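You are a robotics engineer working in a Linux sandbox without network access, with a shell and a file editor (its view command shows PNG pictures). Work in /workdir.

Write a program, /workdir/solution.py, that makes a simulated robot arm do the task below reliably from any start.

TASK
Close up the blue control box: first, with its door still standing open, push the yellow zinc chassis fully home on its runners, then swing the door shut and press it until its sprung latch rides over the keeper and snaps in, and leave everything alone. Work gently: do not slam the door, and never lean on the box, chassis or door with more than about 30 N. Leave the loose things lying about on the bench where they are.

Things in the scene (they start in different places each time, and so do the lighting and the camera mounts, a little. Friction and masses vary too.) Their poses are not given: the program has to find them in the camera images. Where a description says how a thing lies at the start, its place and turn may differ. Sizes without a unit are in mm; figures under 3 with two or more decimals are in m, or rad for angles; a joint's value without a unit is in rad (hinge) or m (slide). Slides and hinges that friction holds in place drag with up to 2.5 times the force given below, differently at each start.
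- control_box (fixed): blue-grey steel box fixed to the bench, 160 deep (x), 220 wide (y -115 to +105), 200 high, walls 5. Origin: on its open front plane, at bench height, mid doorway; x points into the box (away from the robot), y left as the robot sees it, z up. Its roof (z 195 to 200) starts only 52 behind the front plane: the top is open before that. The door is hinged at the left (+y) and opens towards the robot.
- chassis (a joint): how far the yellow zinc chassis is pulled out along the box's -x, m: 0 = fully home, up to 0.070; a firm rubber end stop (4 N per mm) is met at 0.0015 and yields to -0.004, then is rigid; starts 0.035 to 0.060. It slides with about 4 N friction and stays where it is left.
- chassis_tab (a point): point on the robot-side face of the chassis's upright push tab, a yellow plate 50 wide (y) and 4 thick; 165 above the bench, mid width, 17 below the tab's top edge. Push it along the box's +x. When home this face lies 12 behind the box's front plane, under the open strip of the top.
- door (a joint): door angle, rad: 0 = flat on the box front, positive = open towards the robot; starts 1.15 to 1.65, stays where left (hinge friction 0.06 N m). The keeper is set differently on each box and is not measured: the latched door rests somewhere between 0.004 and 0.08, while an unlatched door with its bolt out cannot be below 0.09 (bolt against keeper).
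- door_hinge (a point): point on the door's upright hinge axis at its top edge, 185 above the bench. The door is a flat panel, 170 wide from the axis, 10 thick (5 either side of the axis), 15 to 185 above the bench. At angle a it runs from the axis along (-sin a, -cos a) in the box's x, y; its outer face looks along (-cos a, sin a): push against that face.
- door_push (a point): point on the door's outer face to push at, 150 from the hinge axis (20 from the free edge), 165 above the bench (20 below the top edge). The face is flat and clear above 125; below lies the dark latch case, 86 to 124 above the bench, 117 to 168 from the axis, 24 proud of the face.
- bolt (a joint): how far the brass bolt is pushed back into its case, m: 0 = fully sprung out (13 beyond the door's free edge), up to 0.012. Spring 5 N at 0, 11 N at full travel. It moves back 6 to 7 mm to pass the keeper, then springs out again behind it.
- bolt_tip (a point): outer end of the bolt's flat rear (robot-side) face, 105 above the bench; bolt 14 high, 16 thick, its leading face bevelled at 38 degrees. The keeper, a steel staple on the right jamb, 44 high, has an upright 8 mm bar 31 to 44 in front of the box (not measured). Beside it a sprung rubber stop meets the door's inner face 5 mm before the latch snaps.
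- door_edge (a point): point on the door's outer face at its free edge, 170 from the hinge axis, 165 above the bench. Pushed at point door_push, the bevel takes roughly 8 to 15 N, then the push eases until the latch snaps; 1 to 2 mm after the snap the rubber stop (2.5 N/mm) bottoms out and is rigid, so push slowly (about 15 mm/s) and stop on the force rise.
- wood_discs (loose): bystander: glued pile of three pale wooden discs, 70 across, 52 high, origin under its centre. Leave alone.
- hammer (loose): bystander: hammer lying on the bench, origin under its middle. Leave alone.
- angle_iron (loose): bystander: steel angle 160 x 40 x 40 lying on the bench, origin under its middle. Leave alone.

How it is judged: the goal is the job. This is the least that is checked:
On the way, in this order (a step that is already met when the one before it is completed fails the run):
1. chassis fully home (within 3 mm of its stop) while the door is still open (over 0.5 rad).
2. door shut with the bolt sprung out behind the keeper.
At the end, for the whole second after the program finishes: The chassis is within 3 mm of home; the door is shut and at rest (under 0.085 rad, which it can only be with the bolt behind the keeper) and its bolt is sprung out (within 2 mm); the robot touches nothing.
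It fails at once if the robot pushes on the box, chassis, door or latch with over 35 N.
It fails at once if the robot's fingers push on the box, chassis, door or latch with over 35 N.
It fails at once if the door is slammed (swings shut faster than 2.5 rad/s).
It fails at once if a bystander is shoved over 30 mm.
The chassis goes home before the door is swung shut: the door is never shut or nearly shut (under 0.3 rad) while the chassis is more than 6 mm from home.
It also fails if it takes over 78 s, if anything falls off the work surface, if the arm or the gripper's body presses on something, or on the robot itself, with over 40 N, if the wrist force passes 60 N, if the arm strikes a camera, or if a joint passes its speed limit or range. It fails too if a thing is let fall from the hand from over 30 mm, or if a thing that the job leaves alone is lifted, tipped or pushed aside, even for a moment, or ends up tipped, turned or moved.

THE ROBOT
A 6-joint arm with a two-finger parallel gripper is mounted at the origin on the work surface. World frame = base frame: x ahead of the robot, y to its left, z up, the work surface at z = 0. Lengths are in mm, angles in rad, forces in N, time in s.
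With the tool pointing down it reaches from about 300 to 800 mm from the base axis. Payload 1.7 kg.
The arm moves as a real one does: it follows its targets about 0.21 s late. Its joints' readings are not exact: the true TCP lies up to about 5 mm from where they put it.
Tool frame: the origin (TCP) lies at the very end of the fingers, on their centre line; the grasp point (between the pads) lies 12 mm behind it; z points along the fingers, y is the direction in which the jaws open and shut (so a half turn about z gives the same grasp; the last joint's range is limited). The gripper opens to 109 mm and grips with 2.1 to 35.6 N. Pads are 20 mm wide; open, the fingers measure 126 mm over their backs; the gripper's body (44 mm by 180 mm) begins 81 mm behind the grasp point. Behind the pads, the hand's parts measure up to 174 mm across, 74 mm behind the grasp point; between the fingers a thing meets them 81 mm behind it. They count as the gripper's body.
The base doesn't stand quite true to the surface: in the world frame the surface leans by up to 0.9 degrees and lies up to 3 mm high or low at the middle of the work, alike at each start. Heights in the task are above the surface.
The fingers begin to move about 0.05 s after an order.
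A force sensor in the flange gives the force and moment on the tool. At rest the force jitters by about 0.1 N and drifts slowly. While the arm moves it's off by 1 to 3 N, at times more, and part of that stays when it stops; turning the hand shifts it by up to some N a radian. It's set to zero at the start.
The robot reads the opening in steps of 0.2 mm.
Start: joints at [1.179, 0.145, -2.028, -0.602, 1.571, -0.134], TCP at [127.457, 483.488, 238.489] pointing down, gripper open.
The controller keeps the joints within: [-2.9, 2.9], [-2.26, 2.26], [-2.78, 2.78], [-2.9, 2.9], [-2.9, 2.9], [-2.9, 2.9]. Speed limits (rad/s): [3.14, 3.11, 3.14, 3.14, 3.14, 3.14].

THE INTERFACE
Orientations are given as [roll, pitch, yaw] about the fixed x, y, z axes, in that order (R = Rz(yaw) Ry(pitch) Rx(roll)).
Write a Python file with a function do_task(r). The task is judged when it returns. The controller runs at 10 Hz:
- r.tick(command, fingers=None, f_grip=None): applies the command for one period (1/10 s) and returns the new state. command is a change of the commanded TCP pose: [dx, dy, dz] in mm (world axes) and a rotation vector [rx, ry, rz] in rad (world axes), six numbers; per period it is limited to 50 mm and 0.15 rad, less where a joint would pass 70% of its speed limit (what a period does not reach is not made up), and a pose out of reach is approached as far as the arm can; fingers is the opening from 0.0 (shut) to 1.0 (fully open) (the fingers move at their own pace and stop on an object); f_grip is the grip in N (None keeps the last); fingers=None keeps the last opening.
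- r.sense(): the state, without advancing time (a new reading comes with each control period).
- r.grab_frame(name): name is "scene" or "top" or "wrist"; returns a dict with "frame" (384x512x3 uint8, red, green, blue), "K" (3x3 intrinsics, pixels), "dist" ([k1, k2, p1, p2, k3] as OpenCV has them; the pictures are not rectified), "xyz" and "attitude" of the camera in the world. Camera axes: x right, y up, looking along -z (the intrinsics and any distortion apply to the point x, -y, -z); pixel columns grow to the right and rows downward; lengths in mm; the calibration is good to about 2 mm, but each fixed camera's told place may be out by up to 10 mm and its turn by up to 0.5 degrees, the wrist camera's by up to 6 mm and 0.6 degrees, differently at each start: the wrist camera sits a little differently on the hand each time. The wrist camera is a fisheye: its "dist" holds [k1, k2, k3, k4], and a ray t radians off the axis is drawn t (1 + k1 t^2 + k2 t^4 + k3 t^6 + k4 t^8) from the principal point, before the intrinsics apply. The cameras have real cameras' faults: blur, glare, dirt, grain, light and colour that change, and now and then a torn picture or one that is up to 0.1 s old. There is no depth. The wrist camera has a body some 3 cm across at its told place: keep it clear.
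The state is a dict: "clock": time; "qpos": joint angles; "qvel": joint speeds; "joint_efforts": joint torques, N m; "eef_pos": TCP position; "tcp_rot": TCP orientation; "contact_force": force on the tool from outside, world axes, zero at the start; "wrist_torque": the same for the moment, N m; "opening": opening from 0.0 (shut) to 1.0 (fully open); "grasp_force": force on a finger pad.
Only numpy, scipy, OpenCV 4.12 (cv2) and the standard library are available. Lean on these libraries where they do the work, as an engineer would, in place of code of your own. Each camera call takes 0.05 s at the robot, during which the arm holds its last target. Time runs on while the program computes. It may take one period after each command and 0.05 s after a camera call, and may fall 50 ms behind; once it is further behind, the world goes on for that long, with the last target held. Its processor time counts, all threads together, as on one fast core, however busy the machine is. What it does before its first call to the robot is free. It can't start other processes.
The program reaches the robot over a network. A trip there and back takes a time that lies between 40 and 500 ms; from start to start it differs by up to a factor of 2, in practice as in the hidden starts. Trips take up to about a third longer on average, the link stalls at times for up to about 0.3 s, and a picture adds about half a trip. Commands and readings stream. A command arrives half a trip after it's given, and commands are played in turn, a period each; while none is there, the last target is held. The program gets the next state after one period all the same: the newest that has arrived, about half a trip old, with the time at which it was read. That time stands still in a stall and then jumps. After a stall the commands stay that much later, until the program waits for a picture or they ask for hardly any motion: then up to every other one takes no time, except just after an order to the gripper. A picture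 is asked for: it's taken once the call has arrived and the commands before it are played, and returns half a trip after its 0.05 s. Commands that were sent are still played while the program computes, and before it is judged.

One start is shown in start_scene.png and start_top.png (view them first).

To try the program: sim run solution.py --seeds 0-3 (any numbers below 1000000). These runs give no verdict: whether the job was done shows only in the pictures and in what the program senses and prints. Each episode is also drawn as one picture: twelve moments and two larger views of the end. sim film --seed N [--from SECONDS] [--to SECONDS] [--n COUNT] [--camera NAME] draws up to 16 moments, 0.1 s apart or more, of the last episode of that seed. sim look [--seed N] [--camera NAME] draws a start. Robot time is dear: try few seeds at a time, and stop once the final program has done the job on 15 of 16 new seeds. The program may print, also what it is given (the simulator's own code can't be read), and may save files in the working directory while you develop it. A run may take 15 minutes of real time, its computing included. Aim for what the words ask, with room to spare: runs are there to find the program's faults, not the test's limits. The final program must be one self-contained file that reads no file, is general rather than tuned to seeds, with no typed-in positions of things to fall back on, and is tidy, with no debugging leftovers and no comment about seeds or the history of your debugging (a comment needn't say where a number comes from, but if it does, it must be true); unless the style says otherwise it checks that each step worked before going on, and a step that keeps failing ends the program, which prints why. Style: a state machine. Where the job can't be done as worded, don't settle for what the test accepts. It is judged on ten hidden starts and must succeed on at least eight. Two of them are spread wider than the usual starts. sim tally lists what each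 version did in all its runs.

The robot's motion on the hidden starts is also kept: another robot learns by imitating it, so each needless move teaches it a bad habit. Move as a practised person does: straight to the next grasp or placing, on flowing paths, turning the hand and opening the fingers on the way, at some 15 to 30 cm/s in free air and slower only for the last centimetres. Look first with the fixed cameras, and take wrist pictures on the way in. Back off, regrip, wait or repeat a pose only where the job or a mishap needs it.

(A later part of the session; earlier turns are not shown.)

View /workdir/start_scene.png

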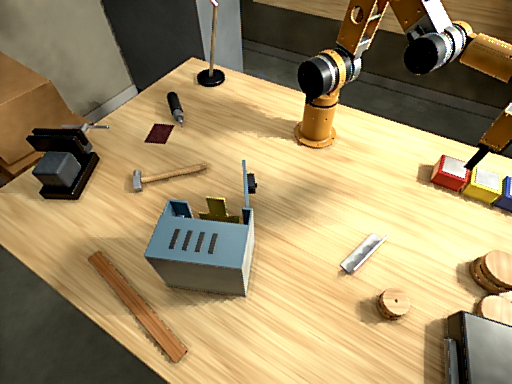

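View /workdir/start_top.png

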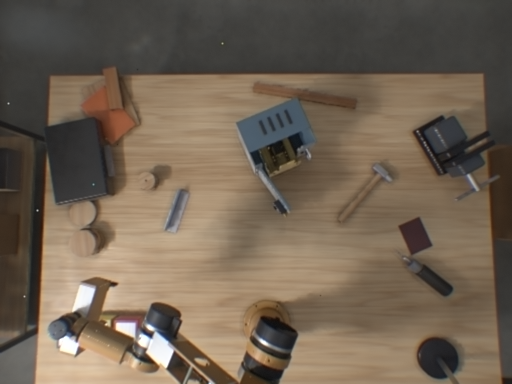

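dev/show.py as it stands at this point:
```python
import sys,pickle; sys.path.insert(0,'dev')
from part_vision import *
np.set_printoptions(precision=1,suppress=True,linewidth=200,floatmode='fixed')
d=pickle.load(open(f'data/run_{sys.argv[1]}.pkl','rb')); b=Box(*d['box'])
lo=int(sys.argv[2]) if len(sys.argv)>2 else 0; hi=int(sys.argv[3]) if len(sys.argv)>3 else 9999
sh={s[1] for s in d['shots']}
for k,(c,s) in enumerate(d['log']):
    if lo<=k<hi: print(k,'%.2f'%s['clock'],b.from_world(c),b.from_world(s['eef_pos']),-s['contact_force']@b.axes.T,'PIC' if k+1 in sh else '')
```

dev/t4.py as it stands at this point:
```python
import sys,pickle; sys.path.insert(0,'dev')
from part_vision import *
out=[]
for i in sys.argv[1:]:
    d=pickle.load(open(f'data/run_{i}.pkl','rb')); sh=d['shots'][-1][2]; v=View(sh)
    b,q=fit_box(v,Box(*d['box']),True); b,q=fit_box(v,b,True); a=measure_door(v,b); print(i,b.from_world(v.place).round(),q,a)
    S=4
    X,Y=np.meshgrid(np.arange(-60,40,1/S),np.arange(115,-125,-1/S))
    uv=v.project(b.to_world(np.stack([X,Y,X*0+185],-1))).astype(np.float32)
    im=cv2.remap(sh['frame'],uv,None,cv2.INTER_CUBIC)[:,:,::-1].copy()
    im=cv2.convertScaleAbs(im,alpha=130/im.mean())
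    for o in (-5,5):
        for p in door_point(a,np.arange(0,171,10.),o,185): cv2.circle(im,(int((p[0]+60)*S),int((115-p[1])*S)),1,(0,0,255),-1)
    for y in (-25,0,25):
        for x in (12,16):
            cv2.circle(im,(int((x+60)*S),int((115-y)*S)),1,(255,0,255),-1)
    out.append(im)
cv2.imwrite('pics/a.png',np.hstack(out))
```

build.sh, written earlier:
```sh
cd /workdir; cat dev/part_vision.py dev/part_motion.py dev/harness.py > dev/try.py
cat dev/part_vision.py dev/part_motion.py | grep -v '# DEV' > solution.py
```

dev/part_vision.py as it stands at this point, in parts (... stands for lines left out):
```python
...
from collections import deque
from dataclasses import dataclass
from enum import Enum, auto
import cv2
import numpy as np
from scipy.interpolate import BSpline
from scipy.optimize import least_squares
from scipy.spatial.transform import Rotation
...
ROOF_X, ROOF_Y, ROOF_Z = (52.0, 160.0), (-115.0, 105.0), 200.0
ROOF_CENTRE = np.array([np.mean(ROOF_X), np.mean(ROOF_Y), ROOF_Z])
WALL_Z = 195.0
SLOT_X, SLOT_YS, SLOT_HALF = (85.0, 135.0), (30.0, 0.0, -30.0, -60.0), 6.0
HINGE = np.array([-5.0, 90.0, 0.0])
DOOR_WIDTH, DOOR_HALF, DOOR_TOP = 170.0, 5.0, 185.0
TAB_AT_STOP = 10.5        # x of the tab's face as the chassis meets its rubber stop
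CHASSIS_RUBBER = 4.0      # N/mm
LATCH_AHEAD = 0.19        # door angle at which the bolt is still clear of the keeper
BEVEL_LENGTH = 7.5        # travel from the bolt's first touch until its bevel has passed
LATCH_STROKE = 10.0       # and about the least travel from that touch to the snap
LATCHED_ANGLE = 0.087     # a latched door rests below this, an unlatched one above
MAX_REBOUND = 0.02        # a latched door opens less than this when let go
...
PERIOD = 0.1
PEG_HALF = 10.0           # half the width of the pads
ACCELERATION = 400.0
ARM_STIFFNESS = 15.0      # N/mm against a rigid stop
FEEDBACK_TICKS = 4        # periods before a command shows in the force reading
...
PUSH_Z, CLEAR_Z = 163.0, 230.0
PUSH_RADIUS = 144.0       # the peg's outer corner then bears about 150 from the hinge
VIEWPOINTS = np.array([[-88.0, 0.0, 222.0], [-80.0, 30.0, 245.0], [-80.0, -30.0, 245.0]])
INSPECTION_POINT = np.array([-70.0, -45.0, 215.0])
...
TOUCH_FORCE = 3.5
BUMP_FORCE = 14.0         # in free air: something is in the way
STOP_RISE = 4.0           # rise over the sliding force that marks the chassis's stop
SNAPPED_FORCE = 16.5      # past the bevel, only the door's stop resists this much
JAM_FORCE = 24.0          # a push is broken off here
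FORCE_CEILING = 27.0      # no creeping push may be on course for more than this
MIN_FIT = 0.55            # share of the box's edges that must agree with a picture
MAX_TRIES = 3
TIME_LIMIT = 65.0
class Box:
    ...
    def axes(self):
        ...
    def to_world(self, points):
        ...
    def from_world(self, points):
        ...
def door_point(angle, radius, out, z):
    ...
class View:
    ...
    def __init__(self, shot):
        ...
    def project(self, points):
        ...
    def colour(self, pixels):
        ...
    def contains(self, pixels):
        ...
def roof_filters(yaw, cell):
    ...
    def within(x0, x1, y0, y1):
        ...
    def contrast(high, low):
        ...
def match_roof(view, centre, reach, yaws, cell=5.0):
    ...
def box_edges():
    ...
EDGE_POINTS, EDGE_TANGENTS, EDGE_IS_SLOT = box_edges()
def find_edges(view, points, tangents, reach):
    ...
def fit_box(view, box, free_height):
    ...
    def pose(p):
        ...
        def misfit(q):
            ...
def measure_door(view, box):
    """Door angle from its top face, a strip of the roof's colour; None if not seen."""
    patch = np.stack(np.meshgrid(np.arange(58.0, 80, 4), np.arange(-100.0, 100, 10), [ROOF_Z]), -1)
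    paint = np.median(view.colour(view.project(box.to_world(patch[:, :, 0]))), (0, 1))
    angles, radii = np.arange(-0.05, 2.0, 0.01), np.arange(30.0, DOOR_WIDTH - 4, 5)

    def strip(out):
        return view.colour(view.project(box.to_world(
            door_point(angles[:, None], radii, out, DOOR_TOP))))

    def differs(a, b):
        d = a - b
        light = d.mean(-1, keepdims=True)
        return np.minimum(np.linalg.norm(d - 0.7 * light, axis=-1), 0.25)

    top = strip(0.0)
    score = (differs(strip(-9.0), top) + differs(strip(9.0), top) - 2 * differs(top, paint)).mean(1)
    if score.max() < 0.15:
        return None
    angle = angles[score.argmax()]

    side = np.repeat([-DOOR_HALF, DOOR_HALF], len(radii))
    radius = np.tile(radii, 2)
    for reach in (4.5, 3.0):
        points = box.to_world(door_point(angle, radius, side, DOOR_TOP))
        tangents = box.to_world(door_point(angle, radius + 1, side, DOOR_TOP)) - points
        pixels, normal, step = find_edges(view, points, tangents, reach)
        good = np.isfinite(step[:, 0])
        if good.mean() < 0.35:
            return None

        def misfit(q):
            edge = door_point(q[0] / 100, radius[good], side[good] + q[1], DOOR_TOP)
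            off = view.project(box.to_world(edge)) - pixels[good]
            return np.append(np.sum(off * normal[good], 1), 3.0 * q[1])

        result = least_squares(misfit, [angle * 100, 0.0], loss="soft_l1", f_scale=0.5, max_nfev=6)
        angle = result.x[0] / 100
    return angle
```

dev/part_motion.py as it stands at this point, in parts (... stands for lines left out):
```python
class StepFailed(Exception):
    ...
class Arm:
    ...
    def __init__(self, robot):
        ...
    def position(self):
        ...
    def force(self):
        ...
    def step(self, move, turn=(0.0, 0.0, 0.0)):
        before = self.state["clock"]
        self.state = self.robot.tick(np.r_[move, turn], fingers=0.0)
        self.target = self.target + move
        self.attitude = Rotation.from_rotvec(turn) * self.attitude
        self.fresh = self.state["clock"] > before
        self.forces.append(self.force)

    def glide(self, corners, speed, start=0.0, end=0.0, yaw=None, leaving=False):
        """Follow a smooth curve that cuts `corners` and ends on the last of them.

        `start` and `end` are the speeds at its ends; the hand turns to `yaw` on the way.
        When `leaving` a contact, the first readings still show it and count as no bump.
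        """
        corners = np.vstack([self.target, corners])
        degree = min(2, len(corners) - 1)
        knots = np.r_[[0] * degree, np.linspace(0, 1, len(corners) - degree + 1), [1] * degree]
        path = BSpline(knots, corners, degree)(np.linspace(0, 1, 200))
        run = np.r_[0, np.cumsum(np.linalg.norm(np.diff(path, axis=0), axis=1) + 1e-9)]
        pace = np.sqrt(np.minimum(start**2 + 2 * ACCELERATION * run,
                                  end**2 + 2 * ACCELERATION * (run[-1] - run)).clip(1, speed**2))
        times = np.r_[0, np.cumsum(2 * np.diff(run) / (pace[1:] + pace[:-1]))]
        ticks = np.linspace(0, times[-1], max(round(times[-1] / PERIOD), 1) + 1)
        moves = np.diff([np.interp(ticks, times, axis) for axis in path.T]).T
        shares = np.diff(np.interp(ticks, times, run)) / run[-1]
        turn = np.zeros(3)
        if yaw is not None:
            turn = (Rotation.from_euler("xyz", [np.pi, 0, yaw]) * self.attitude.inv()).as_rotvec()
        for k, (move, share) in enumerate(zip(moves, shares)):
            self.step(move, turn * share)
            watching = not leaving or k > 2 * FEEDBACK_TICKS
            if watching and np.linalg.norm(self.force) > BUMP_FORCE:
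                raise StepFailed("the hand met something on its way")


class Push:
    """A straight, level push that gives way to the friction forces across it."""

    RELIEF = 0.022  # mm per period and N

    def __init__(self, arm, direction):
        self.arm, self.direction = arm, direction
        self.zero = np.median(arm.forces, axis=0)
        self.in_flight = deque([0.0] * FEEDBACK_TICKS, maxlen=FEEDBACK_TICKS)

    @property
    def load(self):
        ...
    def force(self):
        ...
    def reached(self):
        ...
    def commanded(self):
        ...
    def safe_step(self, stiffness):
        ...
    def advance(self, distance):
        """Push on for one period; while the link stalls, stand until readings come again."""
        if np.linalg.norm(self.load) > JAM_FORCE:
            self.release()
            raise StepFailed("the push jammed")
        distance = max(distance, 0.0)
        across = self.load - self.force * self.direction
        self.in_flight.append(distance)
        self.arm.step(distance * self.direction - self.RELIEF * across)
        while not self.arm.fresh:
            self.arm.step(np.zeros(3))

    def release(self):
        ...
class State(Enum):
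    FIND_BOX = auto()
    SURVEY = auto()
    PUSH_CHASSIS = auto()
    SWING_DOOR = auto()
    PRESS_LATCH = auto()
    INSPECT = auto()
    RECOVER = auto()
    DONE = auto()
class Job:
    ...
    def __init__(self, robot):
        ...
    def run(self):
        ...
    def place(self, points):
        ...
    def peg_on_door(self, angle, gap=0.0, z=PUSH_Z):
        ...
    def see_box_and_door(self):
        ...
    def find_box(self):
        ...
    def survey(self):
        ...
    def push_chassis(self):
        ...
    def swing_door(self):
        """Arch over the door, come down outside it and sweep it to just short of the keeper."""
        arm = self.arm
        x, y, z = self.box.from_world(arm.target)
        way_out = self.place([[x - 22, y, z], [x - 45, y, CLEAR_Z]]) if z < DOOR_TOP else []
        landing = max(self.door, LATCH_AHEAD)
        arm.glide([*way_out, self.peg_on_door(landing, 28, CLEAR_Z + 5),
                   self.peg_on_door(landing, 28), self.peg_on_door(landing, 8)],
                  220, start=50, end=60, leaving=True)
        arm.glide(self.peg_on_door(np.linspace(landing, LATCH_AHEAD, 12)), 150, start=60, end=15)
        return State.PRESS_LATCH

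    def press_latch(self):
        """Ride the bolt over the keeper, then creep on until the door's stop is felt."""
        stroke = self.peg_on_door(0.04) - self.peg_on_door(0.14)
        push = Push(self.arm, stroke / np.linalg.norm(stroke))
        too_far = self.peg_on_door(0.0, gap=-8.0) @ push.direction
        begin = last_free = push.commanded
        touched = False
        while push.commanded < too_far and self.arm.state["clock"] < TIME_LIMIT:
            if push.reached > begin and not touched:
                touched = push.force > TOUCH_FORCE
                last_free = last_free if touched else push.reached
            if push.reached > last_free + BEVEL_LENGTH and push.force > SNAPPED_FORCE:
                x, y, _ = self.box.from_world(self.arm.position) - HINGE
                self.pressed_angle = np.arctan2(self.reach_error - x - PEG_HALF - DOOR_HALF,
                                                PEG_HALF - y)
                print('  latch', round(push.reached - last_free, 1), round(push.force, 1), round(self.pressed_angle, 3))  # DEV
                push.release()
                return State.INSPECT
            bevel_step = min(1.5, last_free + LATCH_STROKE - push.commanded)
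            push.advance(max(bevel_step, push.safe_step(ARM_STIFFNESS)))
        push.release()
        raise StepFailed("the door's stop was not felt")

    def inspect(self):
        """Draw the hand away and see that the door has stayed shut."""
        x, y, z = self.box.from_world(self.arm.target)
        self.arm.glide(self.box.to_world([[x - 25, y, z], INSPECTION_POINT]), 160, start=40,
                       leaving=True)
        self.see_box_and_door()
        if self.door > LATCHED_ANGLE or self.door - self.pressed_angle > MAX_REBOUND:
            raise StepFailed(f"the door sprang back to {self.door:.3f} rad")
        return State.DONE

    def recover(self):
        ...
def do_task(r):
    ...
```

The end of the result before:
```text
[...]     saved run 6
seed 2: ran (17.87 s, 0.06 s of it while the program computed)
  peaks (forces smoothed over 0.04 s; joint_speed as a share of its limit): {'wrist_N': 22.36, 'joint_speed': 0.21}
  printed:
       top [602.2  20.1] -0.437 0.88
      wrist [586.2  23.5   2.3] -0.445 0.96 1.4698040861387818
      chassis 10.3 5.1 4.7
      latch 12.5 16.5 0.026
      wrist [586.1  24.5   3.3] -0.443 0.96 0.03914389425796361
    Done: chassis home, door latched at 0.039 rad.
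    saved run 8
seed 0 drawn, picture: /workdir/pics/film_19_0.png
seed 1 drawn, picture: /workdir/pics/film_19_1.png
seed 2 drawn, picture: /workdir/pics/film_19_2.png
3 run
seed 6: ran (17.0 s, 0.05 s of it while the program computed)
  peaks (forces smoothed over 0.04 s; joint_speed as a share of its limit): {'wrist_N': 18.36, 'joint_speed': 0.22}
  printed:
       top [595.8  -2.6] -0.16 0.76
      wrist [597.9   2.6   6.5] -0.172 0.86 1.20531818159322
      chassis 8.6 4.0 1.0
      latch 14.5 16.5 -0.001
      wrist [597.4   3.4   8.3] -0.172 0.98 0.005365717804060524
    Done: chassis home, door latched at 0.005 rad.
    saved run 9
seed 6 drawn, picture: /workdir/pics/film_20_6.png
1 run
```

```bash
cd /workdir; python3 dev/show.py 6 18; echo; python3 dev/show.py 8 40 | awk 'NR<30 || NR>65';  python3 dev/t4.py 6 7 8 9
```

View /workdir/pics/a.png

```text
18 2.09 [-206.7   95.1  269.7] [-277.4  152.5  264.8] [2.0 0.3 0.5] 
19 2.20 [-185.1   77.5  271.5] [-254.3  133.5  267.4] [ 2.0 -0.9  1.8] 
20 2.30 [-163.5   59.9  272.9] [-232.8  116.0  269.5] [ 1.8 -0.3 -0.3] 
21 2.40 [-141.8   42.2  273.7] [-211.4   98.4  271.5] [ 3.0  1.6 -1.8] 
22 2.49 [-121.8   25.9  271.7] [-191.6   82.3  273.2] [ 3.3 -0.7  0.2] 
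23 2.60 [-106.6   13.5  262.3] [-168.3   63.3  274.9] [ 5.0 -0.6 -0.8] 
24 2.67 [-98.1   6.6 248.2] [-152.3   50.3  275.4] [ 3.3  0.4 -1.9] 
25 2.79 [-94.7   3.8 234.9] [-131.2   31.3  271.2] [ 4.7  0.5 -1.9] 
26 2.89 [-93.7   2.9 225.0] [-116.3   18.5  262.9] [ 4.9 -0.2 -0.9] 
27 2.99 [-93.4   2.7 218.9] [-105.5   10.2  252.3] [5.3 0.9 0.3] 
28 3.10 [-93.4   2.7 216.8] [-98.2   5.4 241.3] [4.6 0.6 0.1] PIC
29 3.41 [-92.7   2.4 210.7] [-94.0   3.0 220.8] [ 4.4  0.3 -0.5] 
30 3.51 [-91.0   1.9 200.5] [-93.5   3.0 219.4] [ 5.3 -0.2 -0.3] 
31 3.61 [-87.7   1.2 186.4] [-92.7   3.1 216.9] [ 4.8 -0.2  0.2] 
32 3.71 [-81.5   0.5 171.8] [-91.7   3.0 210.8] [ 4.9 -0.1 -0.1] 
33 3.81 [-73.0  -0.0 163.0] [-89.7   2.5 200.5] [ 4.9  0.2 -0.4] 
34 3.90 [-65.2  -0.2 160.9] [-86.5   2.0 188.8] [6.1 0.0 0.1] 
35 3.99 [-59.2  -0.2 160.9] [-82.3   1.3 176.6] [ 6.1  0.0 -0.1] 
36 4.11 [-53.2  -0.2 160.9] [-77.2   0.3 163.4] [ 4.6 -0.3  0.8] 
37 4.20 [-47.2  -0.3 160.9] [-69.4   0.2 161.1] [5.2 0.7 0.2] 
38 4.31 [-41.2  -0.3 160.9] [-60.0   0.4 162.3] [4.0 0.2 0.5] 
39 4.41 [-35.2  -0.3 160.9] [-52.4   0.5 163.8] [ 5.4 -0.0 -1.2] 
40 4.51 [-29.2  -0.4 160.9] [-47.0   0.3 163.2] [ 5.1 -0.2 -0.2] 
41 4.61 [-23.2  -0.4 160.9] [-41.4   0.3 162.7] [12.7  0.8 -8.5] 
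42 4.70 [-17.2  -0.5 161.1] [-36.0   0.3 162.8] [12.2  1.3 -5.5] 
43 4.80 [-12.2  -0.5 161.2] [-30.0   0.4 162.9] [12.5  0.1 -6.8] 
44 4.91 [ -9.2  -0.5 161.4] [-23.5   0.4 162.9] [12.9  0.2 -6.0] 
45 5.01 [ -7.4  -0.6 161.5] [-17.9   0.4 163.0] [12.9 -0.3 -6.4] 
46 5.09 [ -6.3  -0.6 161.6] [-13.9   0.5 163.1] [12.5 -0.9 -6.3] 
47 5.19 [ -5.6  -0.5 161.8] [-10.3   0.5 163.1] [11.9 -1.0 -6.4] 
48 5.30 [ -4.8  -0.5 161.9] [ -7.9   0.5 163.1] [11.8 -1.0 -5.2] 
49 5.40 [ -4.0  -0.5 162.0] [ -6.5   0.5 163.2] [11.7 -0.9 -4.6] 
50 5.51 [ -3.2  -0.5 162.1] [ -5.6   0.5 163.2] [11.6 -1.1 -4.3] 
51 5.61 [ -2.4  -0.5 162.2] [ -4.8   0.5 163.2] [11.9 -1.3 -3.8] 
52 5.68 [ -1.6  -0.5 162.3] [ -4.2   0.5 163.2] [11.8 -1.2 -3.5] 
53 5.80 [ -0.8  -0.4 162.3] [ -3.4   0.5 163.2] [11.6 -1.0 -3.5] 
54 5.90 [ -0.0  -0.4 162.4] [ -2.6   0.5 163.2] [12.0 -1.2 -3.2] 
55 5.99 [  0.8  -0.4 162.5] [ -1.9   0.5 163.2] [12.6 -0.8 -3.1] 
56 6.11 [  1.6  -0.4 162.6] [ -1.0   0.5 163.3] [11.9 -1.4 -2.9] 
57 6.18 [  2.4  -0.4 162.6] [ -0.5   0.5 163.2] [11.9 -1.0 -2.8] 
58 6.31 [  3.2  -0.4 162.7] [  0.5   0.5 163.3] [11.9 -1.0 -2.5] 
59 6.41 [  4.0  -0.3 162.7] [  1.2   0.5 163.3] [12.1 -1.1 -2.7] 
60 6.51 [  4.8  -0.3 162.8] [  2.0   0.5 163.3] [11.3 -0.8 -2.3] 
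61 6.59 [  5.6  -0.3 162.8] [  2.7   0.6 163.3] [11.5 -1.1 -2.1] 
62 6.71 [  6.4  -0.3 162.9] [  3.5   0.5 163.3] [12.1 -0.6 -2.7] 
63 6.81 [  7.2  -0.3 162.9] [  4.2   0.6 163.3] [14.0 -0.9 -3.5] 
64 6.91 [  8.0  -0.3 163.0] [  4.8   0.6 163.3] [16.4 -0.3 -4.9] 
65 7.01 [  3.3  -0.3 163.0] [  5.5   0.6 163.3] [18.2  0.2 -6.4] 
66 7.11 [ -3.7  -0.2 164.1] [  6.0   0.6 163.3] [20.1  0.1 -7.7] 
67 7.20 [-13.2  -0.2 170.0] [  6.0   0.6 163.3] [20.0  0.7 -7.5] 
68 7.31 [-22.2  -0.1 182.4] [  3.3   0.2 162.0] [ 4.6  0.6 -0.1] 
69 7.41 [-29.9   0.1 200.3] [ -4.0  -0.5 162.8] [4.6 0.9 0.3] 
70 7.51 [-43.8   5.5 216.4] [-11.1  -1.2 171.4] [4.8 1.3 0.2] 
71 7.61 [-61.8  15.3 225.1] [-18.0  -1.8 185.2] [4.9 0.3 1.6] 
72 7.71 [-80.6  26.6 229.2] [-27.3  -0.3 200.6] [3.9 0.7 0.0] 
73 7.81 [-99.4  38.5 230.6] [-40.1   5.0 215.0] [ 5.2 -0.1 -1.6] 
74 7.90 [-118.2   50.6  229.4] [-54.9  12.8 224.3] [ 4.9  0.5 -0.6] 
75 8.00 [-136.2   62.1  223.5] [-72.7  23.4 230.1] [ 5.4 -0.2 -0.9] 
76 8.11 [-148.9   70.3  207.9] [-93.8  35.7 231.6] [ 4.5 -0.3 -0.9] 
77 8.20 [-150.3   70.9  187.6] [-111.6   46.4  229.7] [ 4.8 -1.6  0.8] 
78 8.31 [-148.8   67.5  171.7] [-128.9   58.2  223.4] [ 6.3 -1.0 -1.3] 
79 8.40 [-145.6   60.2  162.7] [-139.0   64.9  212.9] [ 4.4 -0.2 -1.1] 
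80 8.49 [-142.5   53.0  160.9] [-143.7   67.4  199.3] [ 4.5 -0.8  0.5] 
81 8.61 [-139.4   45.6  160.9] [-145.8   66.1  181.0] [ 5.3 -1.6  1.0] 
82 8.71 [-135.0   34.4  160.9] [-144.9   61.3  171.0] [4.9 0.0 0.6] 
83 8.80 [-128.6   20.9  160.9] [-142.3   55.2  166.8] [4.8 0.0 0.2] 
84 8.91 [-120.8    8.1  160.9] [-138.5   46.0  164.8] [6.1 0.2 1.1] 
85 8.99 [-111.7   -3.9  160.9] [-135.0   37.4  163.9] [ 5.8 -3.8 -3.0] 
86 9.10 [-101.5  -14.8  160.9] [-130.2   23.9  161.8] [ 5.2 -1.1 -0.9] 
87 9.21 [-90.1 -24.7 160.9] [-121.3   10.5  161.9] [ 6.0 -2.0  0.8] 
88 9.31 [-77.8 -33.3 160.9] [-111.8   -1.2  162.0] [ 4.7 -3.2  1.0] 
89 9.41 [-64.9 -40.4 160.9] [-101.5  -12.1  162.1] [ 5.7 -3.4  1.1] 
90 9.51 [-54.3 -45.0 160.9] [-90.4 -22.0 162.1] [ 6.2 -2.6  0.1] 
91 9.60 [-47.3 -47.6 160.9] [-79.5 -30.0 162.0] [ 6.4 -3.1 -0.9] 
92 9.69 [-44.0 -48.8 160.9] [-68.6 -36.8 161.9] [ 4.9 -2.3 -0.9] 
93 9.81 [-42.5 -49.1 160.9] [-56.8 -43.1 161.5] [ 5.0 -0.8 -1.5] 
94 9.91 [-41.0 -49.5 161.0] [-49.9 -46.3 161.3] [ 6.0 -1.1 -0.0] 
95 10.00 [-39.6 -49.8 161.0] [-46.1 -47.7 161.3] [ 5.4 -1.3  0.6] 
96 10.10 [-38.1 -50.1 161.0] [-43.7 -48.4 161.5] [ 5.4 -0.9  0.9] 
97 10.20 [-36.6 -50.5 161.0] [-41.9 -48.8 161.6] [ 5.5 -0.6  0.5] 
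98 10.30 [-35.2 -50.8 160.9] [-40.1 -49.2 161.8] [ 5.3 -0.2  1.1] 
99 10.41 [-33.7 -51.2 160.9] [-38.3 -49.6 161.9] [ 5.9 -0.6  0.8] 
100 10.50 [-32.2 -51.5 160.9] [-36.9 -49.9 161.9] [ 5.5 -1.2  0.6] 
101 10.60 [-30.8 -51.8 160.9] [-35.3 -50.2 161.9] [ 5.3 -1.2  0.6] 
102 10.70 [-29.3 -52.1 160.9] [-34.2 -50.4 161.8] [15.0 -1.9 -7.0] 
103 10.81 [-27.9 -52.5 161.0] [-32.9 -50.6 161.9] [16.1 -2.4 -6.3] 
104 10.91 [-26.4 -52.8 161.2] [-31.5 -50.8 161.9] [16.5 -3.1 -7.4] 
105 11.01 [-25.7 -53.0 161.3] [-29.9 -51.0 162.0] [10.2 -3.4 -2.2] 
106 11.10 [-25.7 -53.0 161.4] [-28.4 -51.2 161.9] [12.7 -4.7 -4.4] 
107 11.20 [-25.7 -53.0 161.5] [-27.4 -51.3 161.9] [14.7 -5.0 -5.4] 
108 11.30 [-25.4 -53.1 161.6] [-26.8 -51.4 162.0] [14.8 -5.2 -4.6] 
109 11.40 [-25.1 -53.1 161.7] [-26.6 -51.4 162.0] [14.2 -5.3 -4.5] 
110 11.51 [-24.9 -53.1 161.8] [-26.4 -51.4 162.0] [14.2 -5.2 -4.0] 
111 11.61 [-24.6 -53.2 161.9] [-26.3 -51.4 162.0] [14.3 -5.1 -3.7] 
112 11.70 [-24.3 -53.2 162.0] [-26.1 -51.4 162.0] [14.3 -5.2 -3.4] 
113 11.81 [-24.0 -53.3 162.1] [-25.9 -51.5 162.0] [13.9 -5.5 -2.6] 
114 11.91 [-23.7 -53.3 162.1] [-25.6 -51.5 162.0] [13.5 -5.6 -2.6] 
115 12.00 [-23.4 -53.3 162.2] [-25.4 -51.5 162.0] [13.0 -5.1 -2.0] 
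116 12.10 [-23.1 -53.4 162.2] [-25.1 -51.5 162.1] [11.8 -5.7 -0.9] 
117 12.21 [-22.8 -53.4 162.2] [-24.6 -51.9 162.1] [10.6 -3.5  0.6] 
118 12.31 [-22.4 -53.5 162.2] [-24.5 -51.9 162.1] [14.8 -5.6 -3.2] 
119 12.41 [-22.3 -53.5 162.3] [-24.5 -51.9 162.1] [18.0 -5.4 -5.3] 
120 12.50 [-22.2 -53.5 162.4] [-24.4 -51.9 162.0] [21.4 -5.5 -7.6] 
121 12.61 [-22.2 -53.5 162.6] [-24.3 -51.9 162.1] [22.0 -5.4 -7.9] 
122 12.71 [-24.2 -53.1 162.6] [-24.2 -51.9 162.1] [22.2 -5.1 -8.2] 
123 12.81 [-29.8 -53.0 163.2] [-24.2 -51.9 162.1] [22.2 -5.3 -7.7] 
124 12.90 [-38.2 -52.4 166.8] [-24.2 -51.9 162.1] [22.1 -5.3 -7.8] 
125 13.01 [-47.9 -51.1 175.0] [-25.0 -52.2 161.9] [ 4.4  2.1 -1.1] 
126 13.11 [-56.7 -49.2 187.0] [-30.0 -52.6 162.0] [ 4.4 -1.0 -0.1] 
127 13.21 [-62.8 -47.5 198.0] [-37.8 -52.7 166.5] [ 4.0 -0.3 -0.5] 
128 13.31 [-66.6 -46.2 206.2] [-44.3 -52.8 177.3] [ 3.6 -0.9  0.5] 
129 13.40 [-68.7 -45.4 211.2] [-51.1 -51.8 187.5] [4.7 0.7 0.6] 
130 13.51 [-69.4 -45.1 212.9] [-57.6 -50.1 198.8] [ 4.9  0.2 -0.2] PIC

40 4.56 [-29.5  -0.8 161.8] [-46.7   0.2 164.5] [ 1.5  0.9 -0.0] 
41 4.66 [-23.5  -0.8 161.8] [-41.2  -0.0 163.6] [ 1.8  1.4 -0.6] 
42 4.73 [-17.5  -0.8 161.7] [-37.1  -0.1 163.3] [ 0.9  1.1 -0.9] 
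43 4.73 [-12.5  -0.8 161.7] [-37.1  -0.1 163.3] [ 0.9  1.1 -0.9] 
44 4.97 [-12.5  -0.8 161.7] [-24.4  -0.1 163.1] [13.1  5.1 -8.1] 
45 5.08 [ -9.5  -0.9 161.9] [-19.7  -0.0 163.1] [12.4  4.0 -8.0] 
46 5.17 [ -7.7  -1.0 162.1] [-16.2   0.0 163.2] [12.2  4.1 -7.8] 
47 5.28 [ -6.6  -1.0 162.2] [-13.7   0.0 163.2] [12.2  3.7 -8.2] 
48 5.38 [ -6.0  -1.1 162.4] [-11.7   0.0 163.2] [12.9  2.8 -7.2] 
49 5.47 [ -5.6  -1.1 162.5] [ -9.8   0.0 163.2] [12.3  2.9 -7.1] 
50 5.58 [ -4.8  -1.1 162.6] [ -8.2  -0.0 163.2] [12.6  2.0 -6.7] 
51 5.67 [ -4.0  -1.1 162.8] [ -7.4   0.0 163.2] [11.8  1.9 -5.8] 
52 5.77 [ -3.2  -1.2 162.9] [ -6.8   0.0 163.2] [11.7  1.7 -6.0] 
53 5.86 [ -2.4  -1.2 163.0] [ -6.2   0.0 163.3] [11.9  1.6 -5.4] 
54 5.97 [ -1.6  -1.2 163.1] [ -5.5   0.0 163.3] [12.3  0.8 -4.9] 
55 6.08 [ -0.8  -1.1 163.2] [ -4.8   0.0 163.3] [12.2  0.6 -4.8] 
56 6.17 [ -0.0  -1.1 163.2] [ -4.1   0.0 163.3] [12.0  0.1 -4.4] 
57 6.28 [  0.8  -1.1 163.3] [ -3.4   0.0 163.3] [11.5  0.5 -3.7] 
58 6.38 [  1.6  -1.1 163.4] [ -2.6   0.0 163.3] [11.8  0.1 -3.4] 
59 6.46 [  2.4  -1.0 163.4] [ -2.0   0.0 163.3] [12.1  0.2 -3.5] 
60 6.56 [  3.2  -1.0 163.5] [ -1.3   0.0 163.4] [11.7  0.4 -3.0] 
61 6.67 [  4.0  -1.0 163.5] [ -0.4   0.0 163.4] [12.1  0.3 -2.7] 
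62 6.77 [  4.8  -1.0 163.6] [  0.3   0.0 163.4] [11.5 -0.2 -2.6] 
63 6.88 [  5.6  -0.9 163.6] [  1.2   0.0 163.3] [11.6  0.3 -3.4] 
64 6.97 [  6.4  -0.9 163.7] [  1.9   0.1 163.3] [11.8  0.3 -2.8] 
65 7.07 [  7.2  -0.9 163.7] [  2.7   0.1 163.4] [12.0  0.5 -2.8] 
66 7.17 [  8.0  -0.9 163.7] [  3.4   0.1 163.4] [11.9  0.4 -2.8] 
67 7.27 [  8.8  -0.8 163.8] [  4.2   0.1 163.4] [12.3  0.8 -3.1] 
68 7.36 [  9.6  -0.8 163.8] [  4.9   0.1 163.4] [12.5  0.4 -2.7] 
105 11.07 [-38.8 -50.0 162.0] [-52.1 -44.5 162.7] [ 2.7  1.3 -1.0] 
106 11.18 [-37.4 -50.4 162.0] [-45.9 -47.3 162.5] [2.3 0.7 0.1] 
107 11.28 [-35.9 -50.7 162.0] [-42.7 -48.5 162.6] [ 2.6  0.4 -0.5] 
108 11.38 [-34.4 -51.0 162.0] [-40.6 -49.1 162.7] [2.2 1.7 0.5] 
109 11.47 [-33.0 -51.3 162.0] [-38.9 -49.5 162.9] [2.2 1.2 0.4] 
110 11.57 [-31.5 -51.7 162.0] [-37.1 -49.9 162.9] [2.0 1.0 0.6] 
111 11.66 [-30.0 -52.0 162.0] [-35.8 -50.2 163.0] [2.4 0.8 0.2] 
112 11.77 [-28.6 -52.3 162.0] [-34.1 -50.6 163.0] [ 2.2  0.6 -0.4] 
113 11.87 [-27.1 -52.6 162.1] [-32.7 -50.9 163.0] [ 1.7  0.8 -0.2] 
114 11.97 [-25.6 -52.9 162.1] [-31.2 -51.3 162.9] [ 2.3  0.6 -0.6] 
115 12.06 [-24.2 -53.2 162.1] [-30.3 -51.4 162.9] [10.1  1.2 -5.5] 
116 12.17 [-22.7 -53.6 162.2] [-29.0 -51.5 162.8] [11.2 -0.2 -5.4] 
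117 12.28 [-21.5 -53.9 162.4] [-27.5 -51.7 162.9] [11.8  0.8 -7.0] 
118 12.38 [-21.5 -53.9 162.5] [-26.1 -51.9 162.9] [ 8.0 -1.2 -3.3] 
119 12.47 [-21.5 -53.9 162.6] [-24.4 -52.2 163.0] [ 4.4 -0.6 -0.7] 
120 12.57 [-21.2 -54.0 162.6] [-23.3 -52.4 162.9] [ 8.2 -2.4 -3.1] 
121 12.67 [-20.8 -54.1 162.7] [-22.8 -52.4 162.9] [ 9.0 -2.3 -3.0] 
122 12.77 [-20.5 -54.1 162.8] [-22.7 -52.4 163.0] [ 8.8 -2.8 -2.8] 
123 12.88 [-20.3 -54.1 162.8] [-22.5 -52.4 162.9] [ 9.1 -3.0 -2.6] 
124 12.97 [-20.0 -54.2 162.9] [-22.2 -52.4 163.0] [ 9.0 -3.0 -2.3] 
125 13.07 [-19.7 -54.2 163.0] [-22.0 -52.5 163.0] [ 8.5 -3.3 -2.2] 
126 13.18 [-19.3 -54.2 163.0] [-21.7 -52.5 163.0] [ 8.6 -3.4 -1.7] 
127 13.28 [-19.0 -54.3 163.1] [-21.5 -52.5 163.0] [ 8.6 -4.0 -1.6] 
128 13.37 [-18.7 -54.3 163.1] [-21.2 -52.5 163.0] [ 8.3 -3.9 -1.0] 
129 13.47 [-18.4 -54.3 163.1] [-20.9 -52.5 163.0] [ 7.9 -3.9 -0.5] 
130 13.57 [-18.0 -54.3 163.2] [-20.5 -52.6 163.0] [ 7.4 -3.6  0.1] 
131 13.68 [-17.7 -54.3 163.2] [-19.9 -53.2 163.2] [1.5 1.2 0.4] 
132 13.77 [-17.3 -54.4 163.2] [-19.7 -53.2 163.2] [ 9.9 -2.7 -1.8] 
133 13.87 [-17.1 -54.4 163.2] [-19.6 -53.2 163.1] [12.1 -1.8 -3.6] 
134 13.97 [-17.0 -54.5 163.3] [-19.6 -53.2 163.1] [15.8 -0.5 -6.4] 
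135 14.07 [-16.9 -54.6 163.5] [-19.4 -53.2 163.1] [16.2  0.6 -6.8] 
136 14.16 [-16.8 -54.7 163.6] [-19.2 -53.3 163.1] [16.6 -0.8 -7.0] 
137 14.25 [-16.6 -54.8 163.8] [-19.1 -53.3 163.1] [17.0 -0.8 -6.9] 
138 14.37 [-16.4 -54.8 163.9] [-19.1 -53.3 163.1] [17.2 -1.4 -6.4] 
139 14.47 [-16.3 -54.9 164.1] [-19.1 -53.3 163.1] [17.5 -1.5 -6.4] 
140 14.57 [-16.1 -55.0 164.2] [-19.0 -53.3 163.1] [17.2 -2.0 -5.9] 
141 14.68 [-16.0 -55.1 164.4] [-19.0 -53.3 163.1] [17.4 -2.5 -5.3] 
142 14.77 [-15.8 -55.1 164.5] [-19.0 -53.3 163.2] [17.3 -2.6 -5.1] 
143 14.87 [-15.6 -55.2 164.6] [-19.0 -53.3 163.2] [17.3 -2.9 -4.7] 
144 14.97 [-15.5 -55.2 164.7] [-19.0 -53.3 163.2] [17.5 -3.0 -4.3] 
145 15.06 [-15.3 -55.2 164.8] [-18.9 -53.3 163.2] [17.7 -3.5 -3.9] 
146 15.18 [-15.1 -55.3 164.9] [-18.9 -53.3 163.2] [18.0 -4.0 -3.1] 
147 15.27 [-15.0 -55.3 165.0] [-18.9 -53.3 163.2] [17.8 -4.0 -2.9] 
148 15.36 [-14.8 -55.3 165.1] [-18.9 -53.3 163.2] [18.0 -4.4 -2.6] 
149 15.47 [-16.9 -54.9 165.1] [-18.8 -53.3 163.2] [18.1 -4.5 -2.2] 
150 15.57 [-22.7 -54.8 165.7] [-18.8 -53.3 163.2] [18.2 -5.1 -1.7] 
151 15.68 [-31.6 -54.1 169.2] [-18.7 -53.3 163.2] [18.2 -4.5 -2.7] 
152 15.77 [-42.4 -52.6 177.1] [-18.7 -53.3 163.2] [18.3 -4.5 -2.8] 
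153 15.86 [-52.8 -50.5 188.5] [-19.9 -53.6 163.2] [ 6.8 -6.1 -0.9] 
154 15.97 [-60.6 -48.5 199.2] [-25.5 -56.1 165.3] [-0.2  1.6  0.7] 
155 16.07 [-65.7 -47.0 207.3] [-32.7 -55.0 172.0] [1.1 0.7 1.1] 
156 16.18 [-68.6 -46.1 212.2] [-42.3 -52.4 183.3] [1.9 1.9 0.8] 
157 16.27 [-69.6 -45.8 213.9] [-50.1 -50.5 193.0] [1.0 1.4 0.4] PIC
6 [ 19. -37. 370.] 0.975 0.03269488844503448
7 [ 20. -37. 370.] 0.99375 0.012863463432519618
8 [ 20. -36. 371.] 0.96875 0.03960217929295132
9 [ 19. -37. 371.] 0.96875 0.005047896668061868
```

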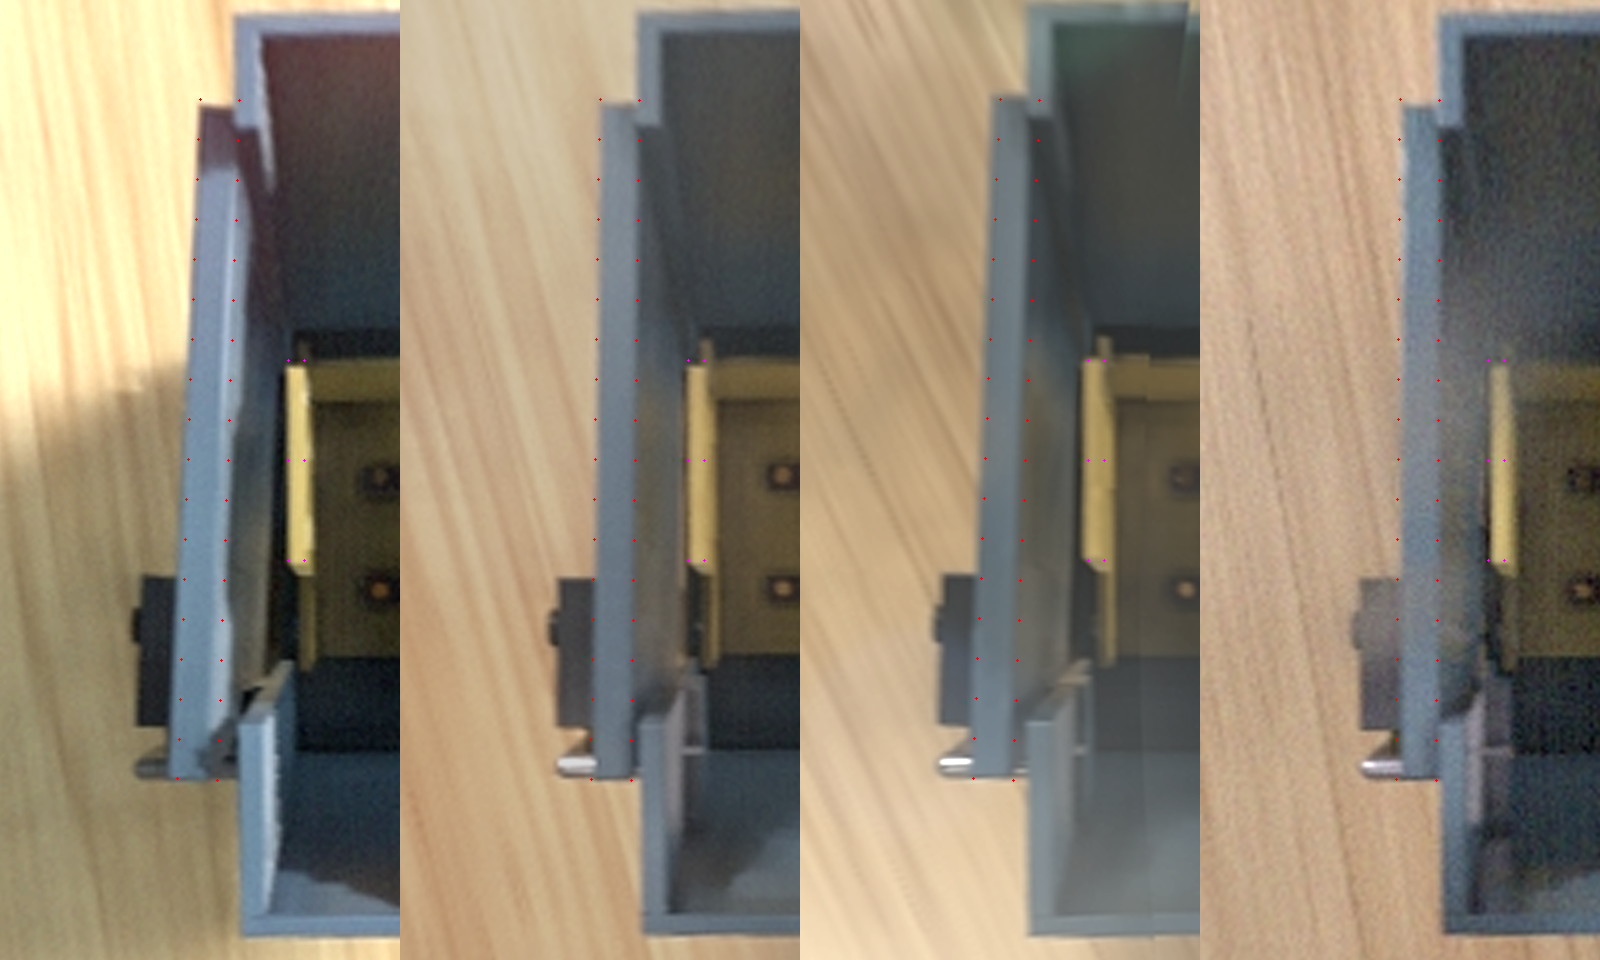

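```bash
cd /workdir; python3 - <<'E'
def sub(s,a,b):
    assert s.count(a)==1,a
    return s.replace(a,b)
s=open('dev/part_vision.py').read()
a=s.index("    side = np.repeat(")
s=s[:a]+'''    # The camera is on the door's inner side, so the outer edge is a clean silhouette.
    for reach in (4.5, 3.0):
        points = box.to_world(door_point(angle, radii, DOOR_HALF, DOOR_TOP))
        pixels, normal, step = find_edges(view, points, np.gradient(points, radii, axis=0), reach)
        good = np.isfinite(step[:, 0])
        if good.mean() < 0.4:
            return None

        def misfit(q):
            edge = box.to_world(door_point(q[0] / 100, radii[good], DOOR_HALF, DOOR_TOP))
            return np.sum((view.project(edge) - pixels[good]) * normal[good], 1)

        angle = least_squares(misfit, [angle * 100], loss="soft_l1", f_scale=0.5).x[0] / 100
    return angle
'''
open('dev/part_vision.py','w').write(s)
s=open('dev/part_motion.py').read()
s=sub(s,'''    RELIEF = 0.022  # mm per period and N
''','''    RELIEF = 0.022  # mm per period and N
    SLANT = 0.25    # this share of the pushing force may stay across it
''')
s=sub(s,'''        self.in_flight.append(distance)
''','''        across *= max(0.0, 1 - self.SLANT * abs(self.force) / (np.linalg.norm(across) + 1e-6))
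        self.in_flight.append(distance)
''')
s=sub(s,'''        stroke = self.peg_on_door(0.04) - self.peg_on_door(0.14)
        push = Push(self.arm, stroke / np.linalg.norm(stroke))
''','''        midway = LATCH_AHEAD / 2
        push = Push(self.arm, np.array([np.cos(midway), -np.sin(midway), 0.0]) @ self.box.axes)
''')
s=sub(s,'''                       leaving=True)
        self.see_box''','''                       leaving=True)
        self.arm.settle()
        self.see_box''')
s=sub(s,'''    def glide(self''','''    def settle(self):
        """Let the arm, which runs behind its targets, catch up."""
        for _ in range(2):
            self.step(np.zeros(3))

    def glide(self''')
open('dev/part_motion.py','w').write(s)
E
sh dev/build.sh; python3 dev/t4.py 0 1 2 3 4 5 6 7 8 9
cat > dev/stress.py <<'E'
import sys,pickle,glob; sys.path.insert(0,'dev')
from part_vision import *
rng=np.random.default_rng(0)
def degrade(sh,kind):
    im=sh['frame'].astype(np.float32)
    if kind=='dark': im=im*.25+rng.normal(0,3,im.shape)
    if kind=='noise': im=im*.6+rng.normal(0,12,im.shape)
    if kind=='blur': im=cv2.GaussianBlur(im,(0,0),1.8)
    if kind=='bright': im=im*2.0
    if kind=='warm': im=im*[1.25,1,.7]
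    if kind=='cold': im=im*[.75,1,1.3]
    if kind=='smudge':
        Y,X=np.mgrid[:384,:512]; c=rng.uniform([170,60],[340,230]); w=.75*np.exp(-((X-c[0])**2+(Y-c[1])**2)/2/28**2)[...,None]
        im=cv2.GaussianBlur(im,(0,0),.6)*(1-w)+w*rng.uniform(40,240)
    return dict(sh,frame=im.clip(0,255).astype(np.uint8))
kinds=['none','dark','noise','blur','bright','warm','cold','smudge','smudge']
runs=[pickle.load(open(f,'rb')) for f in sorted(glob.glob('data/run_*.pkl'))][2:]
for kind in kinds:
    T=[];W=[]
    for d in runs:
        ref=Box(*d['box'])
        v=View(degrade(d['shots'][0][2],kind)); b,q=fit_box(v,match_roof(v,(600,0),(330,420),np.arange(-1.2,1.21,.08)),False)
        T.append((np.hypot(b.x-ref.x,b.y-ref.y),abs(b.yaw-ref.yaw),q))
        for sh in (d['shots'][1][2],d['shots'][-1][2]):
            v0=View(sh); b0,_=fit_box(v0,match_roof(v0,ref.to_world(ROOF_CENTRE)[:2],(35,35),[ref.yaw]),True); a0=measure_door(v0,b0)
            v=View(degrade(sh,kind)); b,q=fit_box(v,match_roof(v,ref.to_world(ROOF_CENTRE)[:2]+rng.uniform(-18,18,2),(35,35),[ref.yaw+rng.uniform(-.03,.03)]),True)
            a=measure_door(v,b) if q>=MIN_FIT else None
            W.append((np.hypot(b.x-b0.x,b.y-b0.y),q,np.nan if a is None else abs(a-a0)))
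    T=np.array(T);W=np.array(W); ok=T[:,2]>=MIN_FIT; wk=np.isfinite(W[:,2])
    print(f"{kind:7s} top: rej {(~ok).sum()}/{len(T)} minfit {T[:,2].min():.2f} maxerr(acc) {T[ok,0].max(initial=0):.1f} (all {T[:,0].max():.1f}) {T[ok,1].max(initial=0):.3f} | wrist: rej {(~wk).sum()}/{len(W)} minfit {W[:,1].min():.2f} maxerr {W[wk,0].max():.1f} door {W[wk,2].max():.3f}")
E
python3 dev/stress.py
```

```text
0 [  3. -29. 395.] 0.94375 0.06689292266696192
1 [ 19. -37. 369.] 0.93125 0.06157292279685841
2 [ 16. -37. 366.] 0.9375 0.06946508828031989
3 [ 21. -38. 370.] 0.9375 0.05126896608495107
4 [ 20. -38. 372.] 0.96875 -0.003159390781889168
5 [ 18. -37. 372.] 0.975 0.02750296116887902
6 [ 19. -37. 370.] 0.975 0.04917356194152445
7 [ 20. -37. 370.] 0.99375 0.010133224569368764
8 [ 20. -36. 371.] 0.96875 0.052996044517596
9 [ 19. -37. 371.] 0.96875 -0.001550125850244114
none    top: rej 0/8 minfit 0.76 maxerr(acc) 16.6 (all 16.6) 0.018 | wrist: rej 0/16 minfit 0.82 maxerr 0.1 door 0.002
dark    top: rej 0/8 minfit 0.76 maxerr(acc) 16.9 (all 16.9) 0.023 | wrist: rej 0/16 minfit 0.81 maxerr 0.3 door 0.006
noise   top: rej 0/8 minfit 0.72 maxerr(acc) 16.7 (all 16.7) 0.024 | wrist: rej 1/16 minfit 0.79 maxerr 0.7 door 0.011
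blur    top: rej 0/8 minfit 0.71 maxerr(acc) 16.4 (all 16.4) 0.017 | wrist: rej 1/16 minfit 0.79 maxerr 0.6 door 0.009
bright  top: rej 0/8 minfit 0.56 maxerr(acc) 16.6 (all 16.6) 0.018 | wrist: rej 6/16 minfit 0.62 maxerr 0.9 door 0.010
warm    top: rej 0/8 minfit 0.79 maxerr(acc) 16.7 (all 16.7) 0.018 | wrist: rej 1/16 minfit 0.82 maxerr 0.2 door 0.002
cold    top: rej 0/8 minfit 0.76 maxerr(acc) 16.8 (all 16.8) 0.018 | wrist: rej 0/16 minfit 0.82 maxerr 0.1 door 0.004
smudge  top: rej 1/8 minfit 0.16 maxerr(acc) 16.7 (all 52.1) 0.018 | wrist: rej 2/16 minfit 0.82 maxerr 0.2 door 0.003
smudge  top: rej 0/8 minfit 0.77 maxerr(acc) 16.5 (all 16.5) 0.017 | wrist: rej 5/16 minfit 0.82 maxerr 0.3 door 0.006
```

```bash
cd /workdir; cat > dev/stress2.py <<'E'
exec(open('dev/stress.py').read().split("for kind in kinds")[0])
def scores(view,box,wp,wl):
    patch = np.stack(np.meshgrid(np.arange(58.0, 80, 4), np.arange(-100.0, 100, 10), [ROOF_Z]), -1)
    paint = np.median(view.colour(view.project(box.to_world(patch[:, :, 0]))), (0, 1))
    angles, radii = np.arange(-0.05, 2.0, 0.01), np.arange(30.0, DOOR_WIDTH - 4, 5)
    strip=lambda out: view.colour(view.project(box.to_world(door_point(angles[:, None], radii, out, DOOR_TOP))))
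    def differs(a, b):
        d = a - b; light = d.mean(-1, keepdims=True)
        return np.minimum(np.linalg.norm(d - wl * light, axis=-1), 0.25)
    top=strip(0.)
    return angles,(differs(strip(-9.0), top) + differs(strip(9.0), top) - wp * differs(top, paint)).mean(1)
cache=[]
for kind in kinds+['smudge']*3:
    for d in runs:
        ref=Box(*d['box'])
        for k,sh in enumerate((d['shots'][1][2],d['shots'][-1][2])):
            v0=View(sh); b0,_=fit_box(v0,match_roof(v0,ref.to_world(ROOF_CENTRE)[:2],(35,35),[ref.yaw]),True); a0=measure_door(v0,b0)
            cache.append((kind,k,View(degrade(sh,kind)),b0,a0))
for wp,wl in ((2,.7),(1,.7),(1,.85),(.5,.7),(1.5,.9)):
    R=[]
    for kind,k,v,b,a0 in cache:
        A,s=scores(v,b,wp,wl); near=abs(A-a0)<.04; far=abs(A-a0)>.1
        R.append((s[near].max(),s[far].max(),abs(A[s.argmax()]-a0)))
    R=np.array(R); print(wp,wl,'true',np.percentile(R[:,0],[0,2,10,50]).round(2),'false',np.percentile(R[:,1],[50,90,98,100]).round(2),'margin',np.percentile(R[:,0]-R[:,1],[0,2,10,50]).round(2),'wrong',(R[:,2]>.04).sum(),len(R),[(cache[i][0],cache[i][1],R[i].round(2)) for i in np.where(R[:,2]>.04)[0]])
E
python3 dev/stress2.py
```

```text
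2 0.7 true [-0.14 -0.02  0.12  0.31] false [-0.13  0.03  0.09  0.1 ] margin [0.01 0.13 0.23 0.4 ] wrong 0 192 []
1 0.7 true [0.03 0.14 0.24 0.39] false [0.1  0.22 0.26 0.27] margin [-0.02  0.08  0.14  0.27] wrong 2 192 [('bright', 0, array([0.03, 0.05, 0.8 ])), ('smudge', 0, array([0.07, 0.09, 1.18]))]
1 0.85 true [0.03 0.13 0.21 0.37] false [0.06 0.18 0.24 0.25] margin [-0.01  0.11  0.15  0.29] wrong 1 192 [('bright', 0, array([0.03, 0.04, 0.87]))]
0.5 0.7 true [0.05 0.22 0.31 0.43] false [0.22 0.32 0.35 0.36] margin [-0.07  0.06  0.09  0.2 ] wrong 2 192 [('bright', 0, array([0.05, 0.12, 0.8 ])), ('smudge', 0, array([0.18, 0.21, 1.17]))]
1.5 0.9 true [-0.02  0.06  0.14  0.33] false [-0.06  0.08  0.15  0.16] margin [0.03 0.14 0.21 0.37] wrong 0 192 []
```

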